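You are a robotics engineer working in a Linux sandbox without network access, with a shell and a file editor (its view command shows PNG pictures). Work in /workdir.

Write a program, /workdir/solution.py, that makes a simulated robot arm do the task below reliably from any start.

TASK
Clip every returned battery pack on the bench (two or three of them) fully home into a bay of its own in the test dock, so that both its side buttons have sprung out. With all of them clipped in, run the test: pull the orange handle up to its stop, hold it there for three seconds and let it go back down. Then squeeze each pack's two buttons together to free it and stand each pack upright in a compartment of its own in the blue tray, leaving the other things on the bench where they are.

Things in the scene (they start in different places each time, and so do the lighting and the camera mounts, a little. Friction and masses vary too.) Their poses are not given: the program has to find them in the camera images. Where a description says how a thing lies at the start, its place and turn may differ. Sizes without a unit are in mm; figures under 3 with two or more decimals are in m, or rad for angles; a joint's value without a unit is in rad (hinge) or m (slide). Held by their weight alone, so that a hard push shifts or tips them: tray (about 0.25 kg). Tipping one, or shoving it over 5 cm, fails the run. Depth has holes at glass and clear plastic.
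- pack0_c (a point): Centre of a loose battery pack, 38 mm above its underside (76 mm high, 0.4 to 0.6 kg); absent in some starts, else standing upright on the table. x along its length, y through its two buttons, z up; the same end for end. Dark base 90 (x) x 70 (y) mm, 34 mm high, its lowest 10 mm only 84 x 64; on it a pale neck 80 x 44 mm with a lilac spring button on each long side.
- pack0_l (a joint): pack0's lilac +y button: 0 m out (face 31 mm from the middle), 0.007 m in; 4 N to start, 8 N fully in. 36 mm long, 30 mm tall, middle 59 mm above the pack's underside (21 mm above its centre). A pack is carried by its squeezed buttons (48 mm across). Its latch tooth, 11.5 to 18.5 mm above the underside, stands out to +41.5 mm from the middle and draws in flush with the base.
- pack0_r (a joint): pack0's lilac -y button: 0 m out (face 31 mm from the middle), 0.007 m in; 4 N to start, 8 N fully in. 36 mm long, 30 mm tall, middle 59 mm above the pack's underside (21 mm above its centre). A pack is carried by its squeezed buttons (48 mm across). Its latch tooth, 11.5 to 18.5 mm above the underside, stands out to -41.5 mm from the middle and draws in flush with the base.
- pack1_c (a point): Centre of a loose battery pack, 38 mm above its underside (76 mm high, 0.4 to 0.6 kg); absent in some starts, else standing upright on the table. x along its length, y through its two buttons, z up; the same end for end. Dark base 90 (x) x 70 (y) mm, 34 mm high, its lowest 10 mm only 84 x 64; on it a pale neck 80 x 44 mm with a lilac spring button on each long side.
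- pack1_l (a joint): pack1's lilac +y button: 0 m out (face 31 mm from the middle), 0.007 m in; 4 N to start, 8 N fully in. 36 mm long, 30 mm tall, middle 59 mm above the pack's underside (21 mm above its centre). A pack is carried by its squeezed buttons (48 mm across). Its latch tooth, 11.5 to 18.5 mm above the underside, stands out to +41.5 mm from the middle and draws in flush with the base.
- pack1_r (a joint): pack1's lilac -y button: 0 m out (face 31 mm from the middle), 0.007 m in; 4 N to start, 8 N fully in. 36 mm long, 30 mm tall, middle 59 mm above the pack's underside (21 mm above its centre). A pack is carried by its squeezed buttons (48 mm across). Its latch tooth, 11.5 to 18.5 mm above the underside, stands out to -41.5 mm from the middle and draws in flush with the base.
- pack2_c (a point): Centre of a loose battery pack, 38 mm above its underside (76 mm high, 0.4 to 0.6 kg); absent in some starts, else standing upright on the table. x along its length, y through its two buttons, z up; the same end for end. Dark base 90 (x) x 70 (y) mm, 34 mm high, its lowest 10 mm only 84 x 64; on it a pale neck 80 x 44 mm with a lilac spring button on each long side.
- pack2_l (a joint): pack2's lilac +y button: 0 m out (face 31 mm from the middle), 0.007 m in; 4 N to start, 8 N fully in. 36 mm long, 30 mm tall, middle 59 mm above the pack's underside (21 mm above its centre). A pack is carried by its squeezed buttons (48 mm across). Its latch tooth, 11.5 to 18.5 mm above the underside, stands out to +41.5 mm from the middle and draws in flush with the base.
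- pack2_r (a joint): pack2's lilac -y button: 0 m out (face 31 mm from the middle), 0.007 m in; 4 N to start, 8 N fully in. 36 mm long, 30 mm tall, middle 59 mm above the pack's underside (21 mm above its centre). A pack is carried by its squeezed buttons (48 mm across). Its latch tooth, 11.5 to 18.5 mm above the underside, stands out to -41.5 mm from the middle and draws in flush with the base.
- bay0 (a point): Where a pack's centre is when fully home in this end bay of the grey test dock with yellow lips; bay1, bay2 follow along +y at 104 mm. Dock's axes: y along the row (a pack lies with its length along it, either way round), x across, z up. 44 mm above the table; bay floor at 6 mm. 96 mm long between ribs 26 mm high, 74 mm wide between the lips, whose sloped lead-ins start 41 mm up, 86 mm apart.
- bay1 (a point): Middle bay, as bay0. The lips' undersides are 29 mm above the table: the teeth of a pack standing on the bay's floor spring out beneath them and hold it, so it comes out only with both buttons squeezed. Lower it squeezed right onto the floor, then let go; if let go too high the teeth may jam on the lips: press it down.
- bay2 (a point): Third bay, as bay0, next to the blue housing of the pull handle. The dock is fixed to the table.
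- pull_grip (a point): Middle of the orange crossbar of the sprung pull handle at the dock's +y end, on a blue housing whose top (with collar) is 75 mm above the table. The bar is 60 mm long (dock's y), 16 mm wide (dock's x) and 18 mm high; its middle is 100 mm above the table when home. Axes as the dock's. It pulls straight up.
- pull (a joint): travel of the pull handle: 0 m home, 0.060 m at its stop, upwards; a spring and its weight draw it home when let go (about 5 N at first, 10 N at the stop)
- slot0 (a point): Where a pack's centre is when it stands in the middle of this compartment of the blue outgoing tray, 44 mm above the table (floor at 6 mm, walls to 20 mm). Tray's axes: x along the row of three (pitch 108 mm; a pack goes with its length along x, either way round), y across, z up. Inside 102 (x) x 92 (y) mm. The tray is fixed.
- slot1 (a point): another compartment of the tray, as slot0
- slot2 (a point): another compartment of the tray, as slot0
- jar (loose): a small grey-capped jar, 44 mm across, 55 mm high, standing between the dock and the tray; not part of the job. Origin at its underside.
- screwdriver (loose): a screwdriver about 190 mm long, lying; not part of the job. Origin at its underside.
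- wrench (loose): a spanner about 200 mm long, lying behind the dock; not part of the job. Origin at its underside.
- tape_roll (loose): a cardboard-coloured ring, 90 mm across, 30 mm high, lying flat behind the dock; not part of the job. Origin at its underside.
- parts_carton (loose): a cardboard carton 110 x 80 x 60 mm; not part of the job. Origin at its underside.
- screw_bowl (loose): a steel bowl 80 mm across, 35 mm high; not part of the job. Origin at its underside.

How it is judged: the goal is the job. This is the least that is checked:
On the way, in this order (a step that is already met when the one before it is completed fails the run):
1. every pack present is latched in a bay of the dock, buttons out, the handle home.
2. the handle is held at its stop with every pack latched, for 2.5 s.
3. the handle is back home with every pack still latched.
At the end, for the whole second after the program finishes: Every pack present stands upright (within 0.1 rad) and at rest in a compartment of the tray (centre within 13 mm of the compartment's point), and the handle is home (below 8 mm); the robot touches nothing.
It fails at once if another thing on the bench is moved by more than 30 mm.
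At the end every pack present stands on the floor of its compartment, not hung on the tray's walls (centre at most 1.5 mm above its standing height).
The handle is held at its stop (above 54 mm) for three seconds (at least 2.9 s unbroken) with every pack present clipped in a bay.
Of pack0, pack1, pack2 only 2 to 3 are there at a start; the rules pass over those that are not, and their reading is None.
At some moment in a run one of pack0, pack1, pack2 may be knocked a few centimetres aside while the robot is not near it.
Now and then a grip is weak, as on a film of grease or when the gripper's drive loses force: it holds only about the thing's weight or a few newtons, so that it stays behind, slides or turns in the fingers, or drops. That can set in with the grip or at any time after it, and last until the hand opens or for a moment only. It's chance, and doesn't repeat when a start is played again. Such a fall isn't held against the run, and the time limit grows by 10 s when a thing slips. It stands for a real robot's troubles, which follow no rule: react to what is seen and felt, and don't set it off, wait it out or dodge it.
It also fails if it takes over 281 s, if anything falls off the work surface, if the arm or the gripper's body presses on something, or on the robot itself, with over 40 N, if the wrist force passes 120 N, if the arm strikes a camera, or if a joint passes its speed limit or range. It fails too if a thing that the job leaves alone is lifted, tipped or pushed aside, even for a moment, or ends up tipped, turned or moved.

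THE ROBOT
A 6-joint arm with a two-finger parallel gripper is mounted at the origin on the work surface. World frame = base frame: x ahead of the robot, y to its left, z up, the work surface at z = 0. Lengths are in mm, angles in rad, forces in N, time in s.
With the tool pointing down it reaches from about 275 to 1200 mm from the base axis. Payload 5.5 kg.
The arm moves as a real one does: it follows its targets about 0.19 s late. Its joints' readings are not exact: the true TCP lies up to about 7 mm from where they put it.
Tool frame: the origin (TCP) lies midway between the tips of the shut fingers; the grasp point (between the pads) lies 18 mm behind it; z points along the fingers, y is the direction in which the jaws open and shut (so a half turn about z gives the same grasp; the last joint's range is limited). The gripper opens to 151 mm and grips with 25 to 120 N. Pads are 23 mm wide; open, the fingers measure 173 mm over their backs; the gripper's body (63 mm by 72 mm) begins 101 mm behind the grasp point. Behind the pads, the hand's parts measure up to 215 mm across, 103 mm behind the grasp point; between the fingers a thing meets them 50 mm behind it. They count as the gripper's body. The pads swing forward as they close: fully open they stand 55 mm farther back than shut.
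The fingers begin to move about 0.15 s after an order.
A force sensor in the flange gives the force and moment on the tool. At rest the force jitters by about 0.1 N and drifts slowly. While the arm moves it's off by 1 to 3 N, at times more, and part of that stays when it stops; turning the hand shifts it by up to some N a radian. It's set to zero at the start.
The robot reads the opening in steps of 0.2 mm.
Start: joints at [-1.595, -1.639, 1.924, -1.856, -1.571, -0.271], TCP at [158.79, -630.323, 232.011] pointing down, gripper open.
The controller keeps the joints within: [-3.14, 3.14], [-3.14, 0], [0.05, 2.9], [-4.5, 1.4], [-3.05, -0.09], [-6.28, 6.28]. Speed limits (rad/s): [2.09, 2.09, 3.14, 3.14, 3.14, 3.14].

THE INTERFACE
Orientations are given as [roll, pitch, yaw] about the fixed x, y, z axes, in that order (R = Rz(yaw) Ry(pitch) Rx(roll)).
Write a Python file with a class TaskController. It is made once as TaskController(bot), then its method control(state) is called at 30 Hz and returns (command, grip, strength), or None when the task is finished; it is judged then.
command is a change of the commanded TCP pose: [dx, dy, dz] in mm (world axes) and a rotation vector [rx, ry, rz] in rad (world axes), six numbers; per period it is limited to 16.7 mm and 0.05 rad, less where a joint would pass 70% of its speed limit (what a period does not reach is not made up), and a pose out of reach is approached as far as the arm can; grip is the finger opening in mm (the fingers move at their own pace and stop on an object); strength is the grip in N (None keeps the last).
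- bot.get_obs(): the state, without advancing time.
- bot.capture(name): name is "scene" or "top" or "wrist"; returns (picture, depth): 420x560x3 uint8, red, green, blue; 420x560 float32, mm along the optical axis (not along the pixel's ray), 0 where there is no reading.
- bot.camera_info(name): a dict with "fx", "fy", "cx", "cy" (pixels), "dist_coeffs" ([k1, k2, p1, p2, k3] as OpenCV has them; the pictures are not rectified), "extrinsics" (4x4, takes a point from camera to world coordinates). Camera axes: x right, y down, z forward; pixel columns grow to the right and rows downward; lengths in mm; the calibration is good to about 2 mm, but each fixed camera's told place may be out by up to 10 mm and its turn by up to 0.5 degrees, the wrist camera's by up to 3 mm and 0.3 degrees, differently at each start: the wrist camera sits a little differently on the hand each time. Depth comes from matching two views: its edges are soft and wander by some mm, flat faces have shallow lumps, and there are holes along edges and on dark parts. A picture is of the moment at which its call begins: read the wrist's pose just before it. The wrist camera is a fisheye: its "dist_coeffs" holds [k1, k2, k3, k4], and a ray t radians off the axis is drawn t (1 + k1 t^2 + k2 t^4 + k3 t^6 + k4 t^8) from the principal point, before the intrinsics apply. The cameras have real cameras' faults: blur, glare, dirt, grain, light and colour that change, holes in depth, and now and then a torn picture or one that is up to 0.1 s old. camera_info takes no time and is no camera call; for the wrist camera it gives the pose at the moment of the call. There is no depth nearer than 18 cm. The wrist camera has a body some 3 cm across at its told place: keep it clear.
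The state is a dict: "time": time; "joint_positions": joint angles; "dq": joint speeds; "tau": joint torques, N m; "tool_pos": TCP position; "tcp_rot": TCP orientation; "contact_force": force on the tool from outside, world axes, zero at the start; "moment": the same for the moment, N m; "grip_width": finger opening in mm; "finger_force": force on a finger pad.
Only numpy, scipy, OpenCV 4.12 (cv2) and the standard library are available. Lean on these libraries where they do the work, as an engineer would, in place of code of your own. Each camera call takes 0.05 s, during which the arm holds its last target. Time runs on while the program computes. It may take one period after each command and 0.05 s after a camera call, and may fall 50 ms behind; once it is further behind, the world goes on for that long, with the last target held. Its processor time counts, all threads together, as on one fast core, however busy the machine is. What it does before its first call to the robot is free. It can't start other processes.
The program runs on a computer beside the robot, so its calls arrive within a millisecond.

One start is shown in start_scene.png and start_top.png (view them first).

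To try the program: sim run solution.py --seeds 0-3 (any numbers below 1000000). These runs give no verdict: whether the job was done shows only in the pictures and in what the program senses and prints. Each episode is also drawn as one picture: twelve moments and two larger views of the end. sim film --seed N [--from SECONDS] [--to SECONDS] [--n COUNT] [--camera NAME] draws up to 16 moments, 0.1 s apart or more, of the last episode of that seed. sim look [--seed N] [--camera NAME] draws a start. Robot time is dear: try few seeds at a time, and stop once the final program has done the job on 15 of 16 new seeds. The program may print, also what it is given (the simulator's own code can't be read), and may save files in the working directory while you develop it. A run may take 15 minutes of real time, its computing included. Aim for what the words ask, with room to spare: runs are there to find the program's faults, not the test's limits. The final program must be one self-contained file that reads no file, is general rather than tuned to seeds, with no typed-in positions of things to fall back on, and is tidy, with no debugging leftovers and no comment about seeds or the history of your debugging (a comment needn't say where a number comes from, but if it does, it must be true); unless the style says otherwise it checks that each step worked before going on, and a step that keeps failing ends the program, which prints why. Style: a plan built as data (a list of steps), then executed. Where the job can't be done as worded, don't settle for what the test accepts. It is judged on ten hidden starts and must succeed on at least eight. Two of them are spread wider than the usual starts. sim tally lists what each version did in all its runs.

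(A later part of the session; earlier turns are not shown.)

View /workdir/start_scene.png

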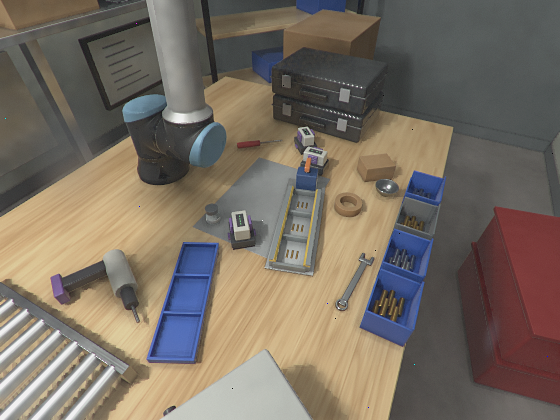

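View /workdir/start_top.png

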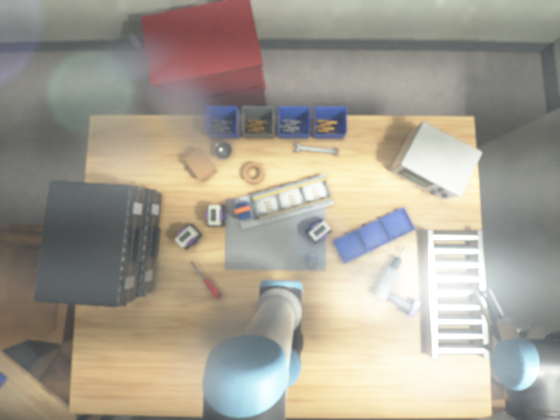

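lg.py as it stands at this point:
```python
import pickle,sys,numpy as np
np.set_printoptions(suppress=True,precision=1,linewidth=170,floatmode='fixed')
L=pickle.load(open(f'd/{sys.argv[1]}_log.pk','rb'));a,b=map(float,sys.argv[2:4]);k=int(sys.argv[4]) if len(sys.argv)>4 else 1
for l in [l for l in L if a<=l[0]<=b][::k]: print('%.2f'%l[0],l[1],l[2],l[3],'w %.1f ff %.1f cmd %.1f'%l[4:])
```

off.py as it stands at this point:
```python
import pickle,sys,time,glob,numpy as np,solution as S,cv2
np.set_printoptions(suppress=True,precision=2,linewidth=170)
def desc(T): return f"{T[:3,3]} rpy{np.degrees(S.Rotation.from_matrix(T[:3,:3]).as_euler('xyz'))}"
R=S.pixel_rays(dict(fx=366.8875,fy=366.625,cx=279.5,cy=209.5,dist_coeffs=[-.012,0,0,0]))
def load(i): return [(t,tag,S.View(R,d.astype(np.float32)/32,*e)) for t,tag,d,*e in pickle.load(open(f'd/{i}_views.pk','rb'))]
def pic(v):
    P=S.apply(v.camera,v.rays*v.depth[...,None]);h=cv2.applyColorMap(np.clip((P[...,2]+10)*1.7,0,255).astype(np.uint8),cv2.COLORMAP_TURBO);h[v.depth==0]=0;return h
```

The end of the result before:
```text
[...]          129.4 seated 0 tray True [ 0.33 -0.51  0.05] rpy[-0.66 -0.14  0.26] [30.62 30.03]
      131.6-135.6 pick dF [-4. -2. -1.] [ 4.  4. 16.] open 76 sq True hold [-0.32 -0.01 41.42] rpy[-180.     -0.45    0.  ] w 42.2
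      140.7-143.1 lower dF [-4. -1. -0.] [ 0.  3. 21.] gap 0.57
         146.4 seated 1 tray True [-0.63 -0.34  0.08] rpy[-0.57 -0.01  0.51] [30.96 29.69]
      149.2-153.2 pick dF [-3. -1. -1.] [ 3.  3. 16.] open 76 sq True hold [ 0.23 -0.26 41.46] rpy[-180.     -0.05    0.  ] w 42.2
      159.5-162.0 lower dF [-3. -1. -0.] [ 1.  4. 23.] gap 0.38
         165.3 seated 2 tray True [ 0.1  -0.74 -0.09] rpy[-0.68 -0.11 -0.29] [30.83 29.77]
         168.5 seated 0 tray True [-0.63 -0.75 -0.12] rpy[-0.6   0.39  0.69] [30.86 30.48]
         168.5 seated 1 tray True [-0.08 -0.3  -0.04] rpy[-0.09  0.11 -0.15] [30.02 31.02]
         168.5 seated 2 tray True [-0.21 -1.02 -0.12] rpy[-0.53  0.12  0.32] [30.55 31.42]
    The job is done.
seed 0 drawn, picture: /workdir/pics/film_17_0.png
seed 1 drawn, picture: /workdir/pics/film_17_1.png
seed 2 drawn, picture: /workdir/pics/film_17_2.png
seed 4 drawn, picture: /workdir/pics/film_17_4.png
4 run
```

```bash
cd /workdir; python3 lg.py 654865 26.3 29 ; echo; python3 lg.py 655516 26.9 30.2
```

View /workdir/pics/film_17_1.png

```text
26.31 pick [ -8.1 -15.9   2.4] [ 424.9 -115.6   43.7] w 57.1 ff 5.1 cmd 48.0
26.34 pick [ -8.2 -16.0   2.0] [ 424.8 -115.6   44.1] w 55.1 ff 5.7 cmd 46.0
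26.38 pick [ -7.9 -16.1   1.8] [ 424.8 -115.6   44.4] w 53.1 ff 6.2 cmd 44.0
26.41 pick [ -8.1 -16.1   1.0] [ 424.8 -115.6   44.8] w 51.1 ff 6.8 cmd 42.0
26.44 pick [ -7.9 -16.2   0.7] [ 424.8 -115.6   45.2] w 49.0 ff 7.4 cmd 40.0
26.48 pick [ -6.0 -16.3   2.5] [ 424.8 -115.5   45.5] w 47.0 ff 10.8 cmd 20.0
26.51 pick [-11.8 -13.1  14.4] [ 424.9 -115.6   46.0] w 45.4 ff 28.4 cmd 20.0
26.54 pick [-12.3 -12.3  17.0] [ 425.0 -115.7   46.4] w 44.0 ff 43.9 cmd 20.0
26.57 pick [-15.8 -11.1  21.4] [ 425.2 -115.9   46.9] w 42.4 ff 62.8 cmd 20.0
26.61 pick [ -6.7 -16.5   1.6] [ 425.3 -115.9   47.2] w 41.8 ff 82.1 cmd 20.0
26.64 pick [ -6.6 -16.6   0.6] [ 425.3 -115.9   47.2] w 41.8 ff 82.3 cmd 20.0
26.68 pick [ -6.6 -16.5   0.7] [ 425.2 -115.8   47.2] w 41.8 ff 82.4 cmd 20.0
26.71 pick [ -6.5 -16.6   0.1] [ 425.1 -115.8   47.2] w 41.8 ff 82.3 cmd 20.0
26.74 pick [ -6.7 -16.5   0.1] [ 425.1 -115.7   47.2] w 41.8 ff 82.3 cmd 20.0
27.06 carry [ -6.4 -16.5  -0.1] [ 425.0 -115.7   47.3] w 41.8 ff 82.0 cmd 20.0
27.14 carry [ -6.6 -16.7  -0.1] [ 425.0 -115.7   47.3] w 41.8 ff 82.1 cmd 20.0
27.18 carry [ -6.5 -16.5   0.1] [ 425.0 -115.7   47.3] w 41.8 ff 82.1 cmd 20.0
27.21 carry [ -6.8 -16.6  -0.2] [ 425.0 -115.7   47.3] w 41.8 ff 82.1 cmd 20.0
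27.24 carry [ -6.6 -16.2  -0.1] [ 425.0 -115.7   47.3] w 41.8 ff 82.1 cmd 20.0
27.27 carry [ -6.4 -16.5  -0.8] [ 425.0 -115.7   47.3] w 41.8 ff 82.2 cmd 20.0
27.31 carry [ -6.7 -16.5  -1.9] [ 424.9 -115.6   47.4] w 41.8 ff 82.3 cmd 20.0
27.34 carry [ -6.8 -16.0  -3.0] [ 424.8 -115.5   47.5] w 41.8 ff 82.5 cmd 20.0
27.38 carry [ -7.5 -15.9  -4.8] [ 424.7 -115.4   47.7] w 41.8 ff 82.7 cmd 20.0
27.46 carry [ -7.6 -15.9  -4.4] [ 424.5 -115.3   48.7] w 41.6 ff 82.7 cmd 20.0
27.49 carry [ -7.2 -15.4  -4.2] [ 424.5 -115.3   49.3] w 41.6 ff 82.7 cmd 20.0
27.52 carry [ -7.2 -15.6  -4.6] [ 424.5 -115.3   49.9] w 41.6 ff 82.7 cmd 20.0
27.56 carry [ -7.4 -15.9  -4.9] [ 424.5 -115.3   50.6] w 41.6 ff 82.7 cmd 20.0
27.59 carry [ -7.5 -15.3  -4.5] [ 424.4 -115.3   51.5] w 41.4 ff 82.7 cmd 20.0
27.62 carry [ -7.5 -15.9  -4.5] [ 424.4 -115.3   52.6] w 41.4 ff 82.8 cmd 20.0
27.66 carry [ -7.4 -15.5  -4.6] [ 424.4 -115.3   53.8] w 41.4 ff 82.8 cmd 20.0
27.69 carry [ -7.4 -15.8  -5.0] [ 424.5 -115.3   55.1] w 41.2 ff 82.8 cmd 20.0
27.82 put_down [ -7.7 -15.7  -3.8] [ 424.6 -115.4   60.5] w 40.8 ff 83.0 cmd 20.0
27.86 put_down [ -7.6 -15.8  -3.7] [ 424.6 -115.4   61.3] w 40.6 ff 83.0 cmd 20.0
27.89 put_down [ -7.5 -15.7  -3.7] [ 424.6 -115.4   61.9] w 40.6 ff 83.0 cmd 20.0
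27.93 put_down [ -7.8 -15.9  -3.8] [ 424.6 -115.4   62.4] w 40.6 ff 83.1 cmd 20.0
27.96 put_down [ -7.7 -15.9  -4.1] [ 424.6 -115.4   62.7] w 40.4 ff 83.1 cmd 20.0
27.99 put_down [ -7.7 -15.8  -4.0] [ 424.6 -115.4   62.9] w 40.4 ff 83.1 cmd 20.0
28.02 put_down [ -7.4 -15.8  -4.0] [ 424.6 -115.4   63.1] w 40.4 ff 83.1 cmd 20.0
28.06 put_down [ -7.0 -16.0  -3.9] [ 424.6 -115.4   63.2] w 40.4 ff 83.1 cmd 20.0
28.09 put_down [ -7.3 -15.7  -4.3] [ 424.6 -115.4   63.3] w 40.4 ff 83.1 cmd 20.0
28.18 lower [ -7.4 -15.9  -4.0] [ 424.5 -115.3   63.4] w 40.4 ff 83.1 cmd 20.0
28.21 lower [ -7.3 -15.5  -4.1] [ 424.5 -115.4   63.4] w 40.4 ff 83.1 cmd 20.0
28.24 lower [ -8.0 -15.6  -2.8] [ 424.5 -115.4   63.4] w 40.4 ff 83.2 cmd 20.0
28.27 lower [ -8.3 -15.3  -1.0] [ 424.6 -115.4   63.3] w 40.4 ff 83.4 cmd 20.0
28.31 lower [ -8.8 -15.0   1.3] [ 424.6 -115.4   63.3] w 40.4 ff 83.7 cmd 20.0
28.34 lower [ -9.2 -14.4   4.0] [ 424.7 -115.5   63.3] w 40.4 ff 84.0 cmd 20.0
28.38 lower [ -9.3 -14.5   6.4] [ 424.8 -115.6   63.2] w 40.4 ff 84.3 cmd 20.0
28.41 lower [ -9.8 -14.4   8.1] [ 424.9 -115.7   63.2] w 40.4 ff 84.5 cmd 20.0
28.44 lower [-10.1 -14.4   8.8] [ 425.0 -115.7   63.1] w 40.4 ff 84.7 cmd 20.0
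28.48 lower [-10.5 -14.6   9.7] [ 425.1 -115.8   63.0] w 40.4 ff 84.8 cmd 20.0
28.51 lower [-10.5 -14.2  10.4] [ 425.1 -115.8   63.0] w 40.4 ff 85.0 cmd 20.0
28.54 lower [-10.3 -14.2  11.0] [ 425.2 -115.9   62.9] w 40.4 ff 85.1 cmd 20.0
28.57 lower [-10.0 -14.0  12.0] [ 425.2 -115.9   62.9] w 40.4 ff 85.2 cmd 20.0
28.66 release [-10.6 -13.9  12.6] [ 425.2 -115.9   62.9] w 40.4 ff 85.3 cmd 41.9
28.69 release [-10.9 -13.7  12.7] [ 425.3 -115.9   62.9] w 40.4 ff 85.3 cmd 43.4
28.73 release [-11.3 -13.4  13.6] [ 425.3 -116.0   62.9] w 40.4 ff 85.5 cmd 44.9
28.76 release [-11.5 -13.3  14.0] [ 425.3 -116.0   62.8] w 40.4 ff 85.7 cmd 46.3
28.79 release [ -7.1 -15.9  -0.9] [ 425.3 -116.0   62.6] w 41.6 ff 60.0 cmd 47.8
28.82 release [ -7.7 -16.3  -3.6] [ 425.2 -115.9   62.3] w 43.0 ff 37.3 cmd 49.3
28.86 release [ -8.3 -15.4  -2.7] [ 424.9 -115.7   61.9] w 44.4 ff 27.1 cmd 50.8
28.89 release [ -8.6 -15.8  -3.3] [ 424.8 -115.5   61.5] w 45.8 ff 16.6 cmd 52.3
28.93 release [ -7.9 -15.9  -3.8] [ 424.6 -115.4   61.1] w 47.2 ff 7.7 cmd 53.8
28.96 release [ -7.6 -15.9  -4.1] [ 424.5 -115.4   60.8] w 48.8 ff 7.2 cmd 55.2
28.99 release [ -7.2 -16.2  -3.6] [ 424.5 -115.4   60.6] w 50.2 ff 6.8 cmd 56.7

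26.92 pick [ 3.0  4.7 16.8] [426.4  24.0  42.4] w 44.0 ff 45.7 cmd 20.0
26.95 pick [ 4.2  4.3 15.8] [426.6  24.0  42.8] w 42.6 ff 66.6 cmd 20.0
26.98 pick [9.1 2.7 1.6] [426.7  23.9  43.1] w 42.2 ff 81.9 cmd 20.0
27.02 pick [9.3 2.3 0.7] [426.6  24.0  43.1] w 42.2 ff 81.9 cmd 20.0
27.05 pick [8.9 2.4 1.1] [426.5  24.0  43.1] w 42.2 ff 81.9 cmd 20.0
27.08 pick [9.2 2.5 0.5] [426.5  24.0  43.1] w 42.2 ff 81.9 cmd 20.0
27.12 pick [9.1 2.5 0.4] [426.4  24.1  43.1] w 42.2 ff 82.0 cmd 20.0
27.50 carry [9.1 2.6 0.1] [426.3  24.1  43.1] w 42.2 ff 82.1 cmd 20.0
27.58 carry [9.2 2.6 0.1] [426.3  24.1  43.1] w 42.2 ff 82.1 cmd 20.0
27.62 carry [ 9.1  2.4 -0.4] [426.2  24.1  43.1] w 42.2 ff 82.1 cmd 20.0
27.65 carry [ 9.0  2.6 -0.5] [426.2  24.1  43.1] w 42.2 ff 82.1 cmd 20.0
27.68 carry [ 9.1  2.3 -0.8] [426.2  24.1  43.1] w 42.2 ff 82.2 cmd 20.0
27.72 carry [ 9.1  2.6 -2.0] [426.2  24.1  43.1] w 42.2 ff 82.3 cmd 20.0
27.75 carry [ 8.4  2.7 -3.9] [426.0  24.2  43.2] w 42.0 ff 82.6 cmd 20.0
27.78 carry [ 8.1  2.9 -4.1] [425.9  24.3  43.2] w 42.0 ff 82.6 cmd 20.0
27.82 carry [ 8.2  2.4 -4.0] [425.8  24.3  43.4] w 42.0 ff 82.6 cmd 20.0
27.90 carry [ 7.9  2.8 -3.8] [425.7  24.3  44.6] w 42.0 ff 82.6 cmd 20.0
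27.93 carry [ 8.1  2.8 -3.7] [425.8  24.3  45.2] w 42.0 ff 82.6 cmd 20.0
27.97 carry [ 7.9  2.9 -4.2] [425.8  24.3  45.8] w 42.0 ff 82.6 cmd 20.0
28.00 carry [ 6.8  2.9 -4.2] [425.8  24.3  46.5] w 42.0 ff 82.1 cmd 20.0
28.03 carry [ 8.1  2.2 -4.9] [425.7  24.3  47.4] w 42.0 ff 82.0 cmd 20.0
28.07 carry [ 7.8  3.1 -3.8] [425.7  24.3  48.5] w 44.0 ff 42.6 cmd 20.0
28.10 carry [ 8.2  2.9 -2.5] [425.8  24.3  49.8] w 45.0 ff 30.6 cmd 20.0
28.13 put_down [0.6 6.1 7.5] [426.0  24.2  51.3] w 41.4 ff 85.3 cmd 20.0
28.17 put_down [ 7.2  3.2 -4.0] [426.3  24.1  52.9] w 41.4 ff 86.6 cmd 20.0
28.20 put_down [ 7.9  2.5 -4.4] [426.1  24.2  54.0] w 41.4 ff 86.6 cmd 20.0
28.23 put_down [ 8.2  2.7 -3.8] [426.0  24.2  54.9] w 41.4 ff 86.6 cmd 20.0
28.27 put_down [ 8.8  2.8 -4.0] [426.0  24.2  55.6] w 41.4 ff 86.6 cmd 20.0
28.30 put_down [ 8.0  2.2 -4.0] [425.9  24.2  56.2] w 41.4 ff 86.6 cmd 20.0
28.33 put_down [ 8.2  2.2 -3.9] [425.9  24.2  56.6] w 41.4 ff 86.6 cmd 20.0
28.37 put_down [ 8.3  2.4 -4.0] [425.9  24.2  56.9] w 41.4 ff 86.6 cmd 20.0
28.40 put_down [ 8.3  2.2 -3.8] [425.9  24.3  57.1] w 41.4 ff 86.6 cmd 20.0
28.43 put_down [ 8.4  2.4 -3.7] [425.9  24.3  57.3] w 41.4 ff 86.6 cmd 20.0
28.47 put_down [ 8.2  2.6 -3.8] [425.9  24.3  57.4] w 41.4 ff 86.6 cmd 20.0
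28.50 put_down [ 8.5  2.2 -4.2] [425.9  24.3  57.5] w 41.4 ff 86.6 cmd 20.0
28.58 lower [ 8.1  2.3 -4.1] [425.8  24.3  57.6] w 41.4 ff 86.6 cmd 20.0
28.62 lower [ 8.0  2.2 -4.1] [425.8  24.3  57.6] w 41.4 ff 86.6 cmd 20.0
28.65 lower [ 8.3  2.3 -4.1] [425.8  24.3  57.6] w 41.4 ff 86.6 cmd 20.0
28.68 lower [ 8.1  2.4 -4.0] [425.8  24.3  57.6] w 41.4 ff 86.6 cmd 20.0
28.72 lower [ 8.0  2.2 -3.9] [425.8  24.3  57.6] w 41.4 ff 86.6 cmd 20.0
28.75 lower [ 8.4  2.5 -3.9] [425.8  24.3  57.5] w 41.4 ff 86.6 cmd 20.0
28.78 lower [ 8.4  2.6 -4.1] [425.8  24.3  57.4] w 41.4 ff 86.6 cmd 20.0
28.82 lower [ 8.5  2.6 -4.3] [425.8  24.3  57.3] w 41.4 ff 86.6 cmd 20.0
28.85 lower [ 8.2  2.1 -4.4] [425.8  24.3  57.1] w 41.4 ff 86.6 cmd 20.0
28.88 lower [ 8.4  2.6 -3.9] [425.8  24.3  56.9] w 41.4 ff 86.6 cmd 20.0
28.92 lower [ 8.0  2.7 -4.1] [425.8  24.3  56.6] w 41.4 ff 86.6 cmd 20.0
28.95 lower [ 7.9  2.5 -3.9] [425.8  24.3  56.4] w 41.4 ff 86.6 cmd 20.0
28.98 lower [ 7.7  2.7 -4.2] [425.8  24.3  56.3] w 41.4 ff 86.6 cmd 20.0
29.02 lower [ 8.4  2.9 -4.1] [425.8  24.3  56.1] w 41.4 ff 86.6 cmd 20.0
29.05 lower [ 8.0  2.8 -3.9] [425.8  24.3  55.9] w 41.4 ff 86.6 cmd 20.0
29.08 lower [ 8.3  3.2 -3.9] [425.8  24.3  55.8] w 41.4 ff 86.6 cmd 20.0
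29.12 lower [ 8.3  3.1 -4.1] [425.8  24.3  55.6] w 41.4 ff 86.6 cmd 20.0
29.15 lower [ 8.3  3.4 -4.3] [425.8  24.3  55.3] w 41.4 ff 86.6 cmd 20.0
29.18 lower [ 8.2  2.8 -4.0] [425.8  24.3  55.1] w 41.4 ff 86.6 cmd 20.0
29.22 lower [ 7.9  2.7 -4.3] [425.8  24.3  54.9] w 41.4 ff 86.6 cmd 20.0
29.25 lower [ 7.8  2.8 -4.5] [425.8  24.3  54.6] w 41.4 ff 86.6 cmd 20.0
29.28 lower [ 8.0  2.7 -4.2] [425.8  24.3  54.4] w 41.4 ff 86.6 cmd 20.0
29.32 lower [ 8.3  2.2 -4.2] [425.8  24.3  54.1] w 41.4 ff 86.6 cmd 20.0
29.35 lower [ 7.8  2.8 -4.3] [425.8  24.3  53.9] w 41.4 ff 86.6 cmd 20.0
29.38 lower [ 8.1  2.7 -3.9] [425.8  24.3  53.6] w 41.4 ff 86.6 cmd 20.0
29.42 lower [ 8.3  2.7 -4.2] [425.8  24.3  53.3] w 41.4 ff 86.6 cmd 20.0
29.45 lower [ 8.3  2.8 -4.0] [425.8  24.3  53.1] w 41.4 ff 86.6 cmd 20.0
29.48 lower [ 8.3  2.9 -4.0] [425.8  24.3  52.8] w 41.4 ff 86.6 cmd 20.0
29.52 lower [ 8.0  2.1 -4.4] [425.8  24.3  52.6] w 41.4 ff 86.6 cmd 20.0
29.55 lower [ 8.1  2.4 -4.1] [425.8  24.3  52.3] w 41.4 ff 86.6 cmd 20.0
29.58 lower [ 7.7  2.4 -4.2] [425.8  24.3  52.1] w 41.4 ff 86.6 cmd 20.0
29.62 lower [ 7.6  2.9 -4.3] [425.8  24.3  51.8] w 41.4 ff 86.6 cmd 20.0
29.65 lower [7.8 3.8 1.5] [425.8  24.3  51.5] w 41.4 ff 87.4 cmd 20.0
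29.68 lower [5.3 3.6 8.0] [426.0  24.2  51.5] w 41.4 ff 88.1 cmd 20.0
29.72 lower [ 4.7  3.6 11.6] [426.2  24.1  51.4] w 41.4 ff 88.5 cmd 20.0
29.75 lower [ 3.8  4.0 15.6] [426.4  24.1  51.4] w 41.4 ff 89.0 cmd 20.0
29.78 lower [ 3.3  4.3 18.9] [426.5  24.0  51.4] w 41.4 ff 89.3 cmd 20.0
29.82 lower [ 2.9  4.7 20.7] [426.7  23.9  51.3] w 41.4 ff 89.6 cmd 20.0
29.85 lower [ 2.5  4.9 21.9] [426.8  23.9  51.3] w 41.4 ff 89.7 cmd 20.0
29.88 lower [ 2.4  4.6 23.1] [426.9  23.9  51.3] w 41.4 ff 89.8 cmd 20.0
29.92 lower [ 2.2  4.7 23.5] [427.0  23.8  51.3] w 41.4 ff 89.9 cmd 20.0
30.00 release [ 2.0  4.8 24.5] [427.1  23.8  51.3] w 41.4 ff 90.0 cmd 42.8
30.03 release [ 1.7  4.9 25.1] [427.1  23.8  51.3] w 41.4 ff 90.1 cmd 44.3
30.07 release [ 1.2  5.1 26.8] [427.1  23.8  51.3] w 41.4 ff 90.3 cmd 45.7
30.10 release [ 0.8  5.5 29.0] [427.2  23.8  51.3] w 41.4 ff 90.6 cmd 47.2
30.13 release [ 6.2  3.6 13.6] [427.2  23.7  51.2] w 42.6 ff 55.7 cmd 48.6
30.17 release [10.2  2.1  4.4] [427.2  23.8  50.9] w 44.0 ff 38.6 cmd 50.1
30.20 release [10.4  2.1  1.1] [427.0  23.8  50.5] w 45.4 ff 25.6 cmd 51.5
```

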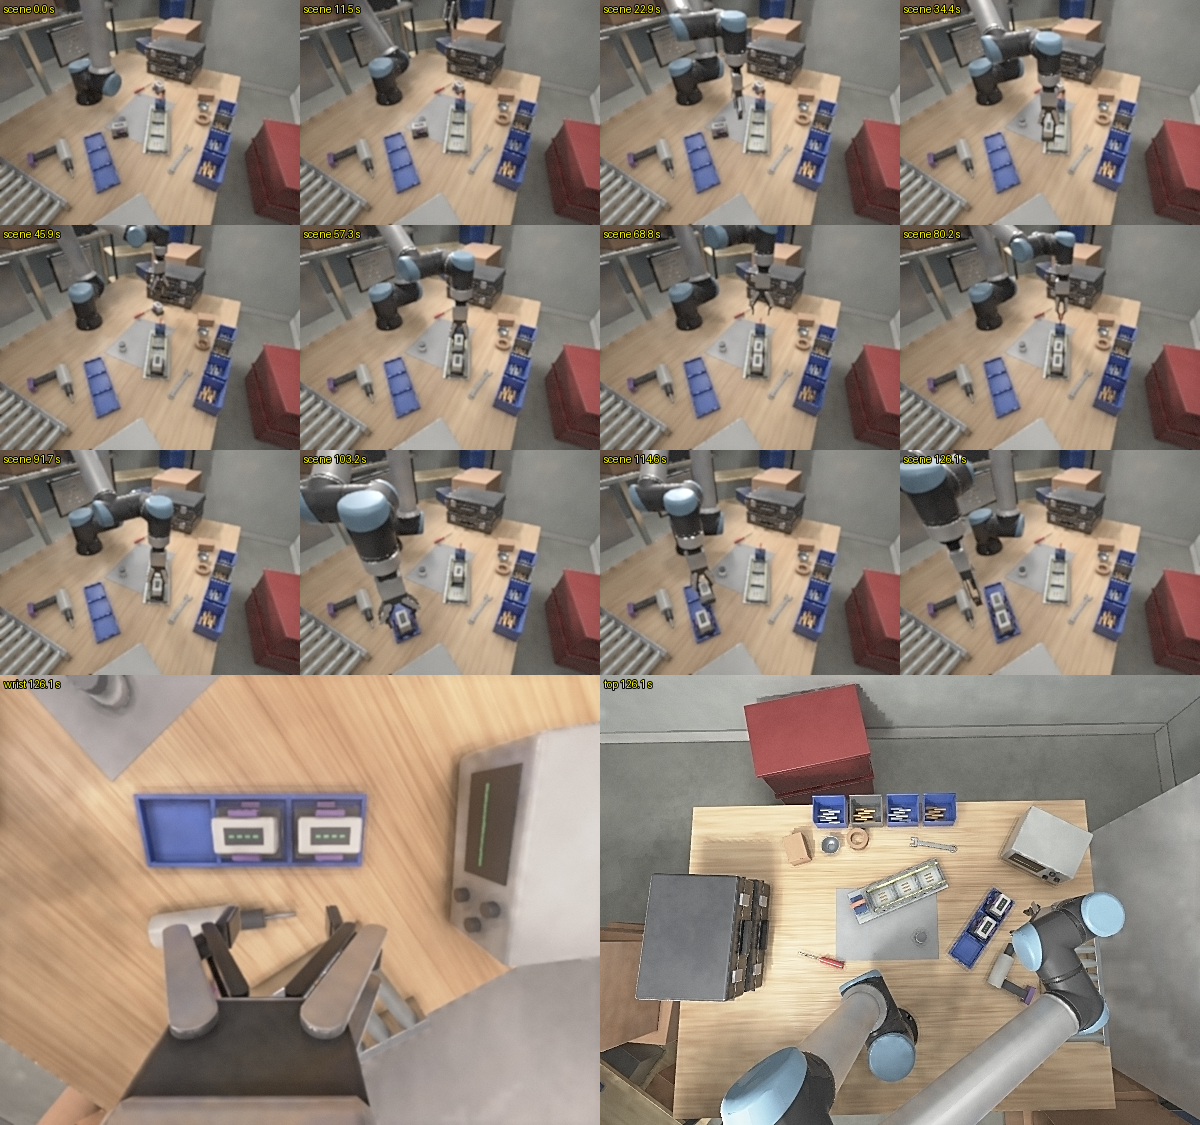

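```bash
cd /workdir; cat > o2.py <<'E'
from off import *
ims=[]
for i in (397841,654865,654819,654822,655516):
    Vs=load(i);views=[v for t,tag,v in Vs if tag=='survey']
    c=S.TaskController.__new__(S.TaskController);c.fixtures={};c.views=views
    H=S.height_map(np.vstack([v.points() for v in views]),np.nan)
    for name, outline, turn in (("dock", S.DOCK, 360), ("tray", S.TRAY_OUTLINE, 180)):
        t=time.time();m=S.match(H,outline,np.radians(range(0,turn,3)),2);print(name,[round(x[1],2) for x in m],'%.2f'%(time.time()-t),end=' ')
        fs=[v.fit(S.FIXTURES[name],m[0][0],S.UPRIGHT) for v in views if v.shows(m[0][0][None,:3,3])];print([(round(f[1],2),round(f[2],2)) for f in fs].__repr__().replace('np.float64',''))
        c.fixtures[name]=max(fs,key=lambda f:f[1]*f[2]).pose
    for g,s in S.match(np.maximum(H,50),S.NECK_OUTLINE,np.radians(range(0,180,6)),7):
        fs=[v.fit(S.PACK,g@S.at(z=3),S.ANY_WAY) for v in views if v.shows(S.apply(g,S.PACK_FEET*.5+(0,0,76)))]
        print('  ',g[:2,3],round(s,2),['%.2f/%.2f'%f[1:] for f in fs])
    t=time.time();c.map_bench();print('map',time.time()-t,len(c.clutter))
    h=S.height_map(c.clutter);im=cv2.applyColorMap(np.clip(h*2+40,0,255).astype(np.uint8),cv2.COLORMAP_TURBO);im[h==0]=0;im[(h==0)&np.isnan(H)]=60
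    im[(S.height_map(np.vstack([c.pack_points(),c.fixture_points()]))>0)&(h==0)]=150
    ims.append(cv2.resize(im[::-1,::-1],None,fx=2,fy=2,interpolation=0))
ims.append(ims[0]*0)
cv2.imwrite('a.png',np.vstack([np.hstack(ims[k:k+2]) for k in(0,2,4)]))
E
python3 o2.py
```

View /workdir/a.png

```text
dock [0.77, 0.48] 2.57 [((0.97), (0.97)), ((0.97), (0.96))]
tray [0.61, 0.57] 0.67 [((0.97), (0.99)), ((0.92), (0.69)), ((0.96), (1.0)), ((0.97), (1.0))]
   [ 538. -126.] 0.88 ['0.98/0.92', '0.99/0.92', '0.98/0.92', '0.99/0.93']
   [510. 250.] 0.84 ['0.68/0.87', '0.99/0.92', '0.99/0.93']
   [418. 358.] 0.77 ['0.99/0.65', '0.26/0.40', '0.98/0.93']
   [562. 158.] 0.66 ['0.57/0.89', '0.56/0.91', '0.36/0.91', '0.36/0.91']
   [ 118. -542.] 0.55 ['0.65/0.25', '0.53/0.95']
   [ 874. -286.] 0.53 []
   [ 142. -470.] 0.53 ['0.35/0.25', '0.50/0.87', '0.79/0.63']
map 1.097513198852539 118765
dock [0.81, 0.46] 2.57 [((0.97), (0.9)), ((0.98), (0.93)), ((0.97), (0.97))]
tray [0.6, 0.55] 0.69 [((0.98), (1.0)), ((0.85), (0.65)), ((0.99), (1.0)), ((0.96), (0.99))]
   [470.  74.] 0.86 ['0.97/0.95', '0.99/0.74', '0.84/0.83', '0.96/0.96']
   [ 422. -114.] 0.84 ['0.98/0.93', '0.97/0.93', '0.99/0.95', '0.95/0.90']
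   [678. 210.] 0.63 ['0.58/0.93', '0.48/0.86']
   [466.  22.] 0.55 ['0.83/0.97', '0.69/0.53', '0.71/0.89', '0.79/0.97']
   [ 118. -538.] 0.55 ['0.28/0.32', '0.57/0.90']
   [ 870. -290.] 0.55 []
   [114. -66.] 0.54 ['0.00/0.00', '0.00/0.00', '0.40/0.48', '0.00/0.00']
map 0.8355128765106201 121883
dock [0.79, 0.47] 2.52 [((0.98), (0.96)), ((0.98), (0.96)), ((0.96), (0.93)), ((0.99), (0.95))]
tray [0.62, 0.55] 0.70 [((0.97), (1.0)), ((0.88), (0.52)), ((0.91), (0.97)), ((0.99), (0.99))]
   [ 398. -182.] 0.86 ['0.98/0.89', '1.00/0.21', '0.98/0.93', '0.97/0.94']
   [410. 310.] 0.84 ['1.00/0.56', '0.88/0.88', '0.97/0.91']
   [502. 134.] 0.66 ['0.53/0.91', '0.60/0.93', '0.29/0.86', '0.54/0.93']
   [ 118. -542.] 0.55 ['0.41/0.37', '0.41/0.68']
   [366. 338.] 0.55 ['1.00/0.45', '0.48/0.70', '0.85/0.69']
   [ 870. -286.] 0.54 []
   [ 438. -146.] 0.54 ['0.78/0.58', '0.87/0.21', '0.83/0.86', '0.53/0.86']
map 1.0493109226226807 119928
dock [0.78, 0.47] 2.53 [((0.97), (0.98)), ((0.97), (0.97))]
tray [0.63, 0.56] 0.66 [((0.97), (1.0)), ((0.91), (0.54)), ((0.96), (0.99)), ((0.97), (1.0))]
   [478. 210.] 0.89 ['0.99/0.94', '0.99/0.77', '0.98/0.95']
   [514.  10.] 0.87 ['0.99/0.96', '0.99/0.95', '0.98/0.96', '0.99/0.97']
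   [546. 330.] 0.83 ['0.98/0.92', '0.99/0.94']
   [694.  66.] 0.68 ['0.61/0.91', '0.52/0.93']
   [ 110. -542.] 0.55 ['0.61/0.36', '0.54/0.89']
   [ 874. -294.] 0.55 []
   [470.  38.] 0.53 ['0.81/0.75', '0.77/0.81', '0.62/0.58', '0.81/0.72']
map 0.940438985824585 124160
dock [0.8, 0.47] 2.41 [((0.97), (0.96)), ((0.97), (0.98)), ((0.97), (0.97)), ((0.97), (0.98))]
tray [0.63, 0.55] 0.64 [((0.97), (1.0)), ((0.82), (0.55)), ((0.94), (0.97))]
   [542. 198.] 0.87 ['0.99/0.95', '0.98/0.95', '0.97/0.95']
   [426.  26.] 0.85 ['0.99/0.94', '0.01/0.23', '0.79/0.62', '0.96/0.96']
   [478. 330.] 0.81 ['0.99/0.93', '0.77/0.89', '0.98/0.93']
   [578.  66.] 0.66 ['0.42/0.94', '0.42/0.95']
   [ 122. -538.] 0.55 ['0.47/0.39', '0.35/0.95']
   [514. 242.] 0.54 ['0.78/0.90', '0.75/0.72', '0.78/0.71']
   [ 142. -454.] 0.53 ['0.37/0.45', '0.52/0.96', '0.88/0.71']
map 0.9790785312652588 122751
```

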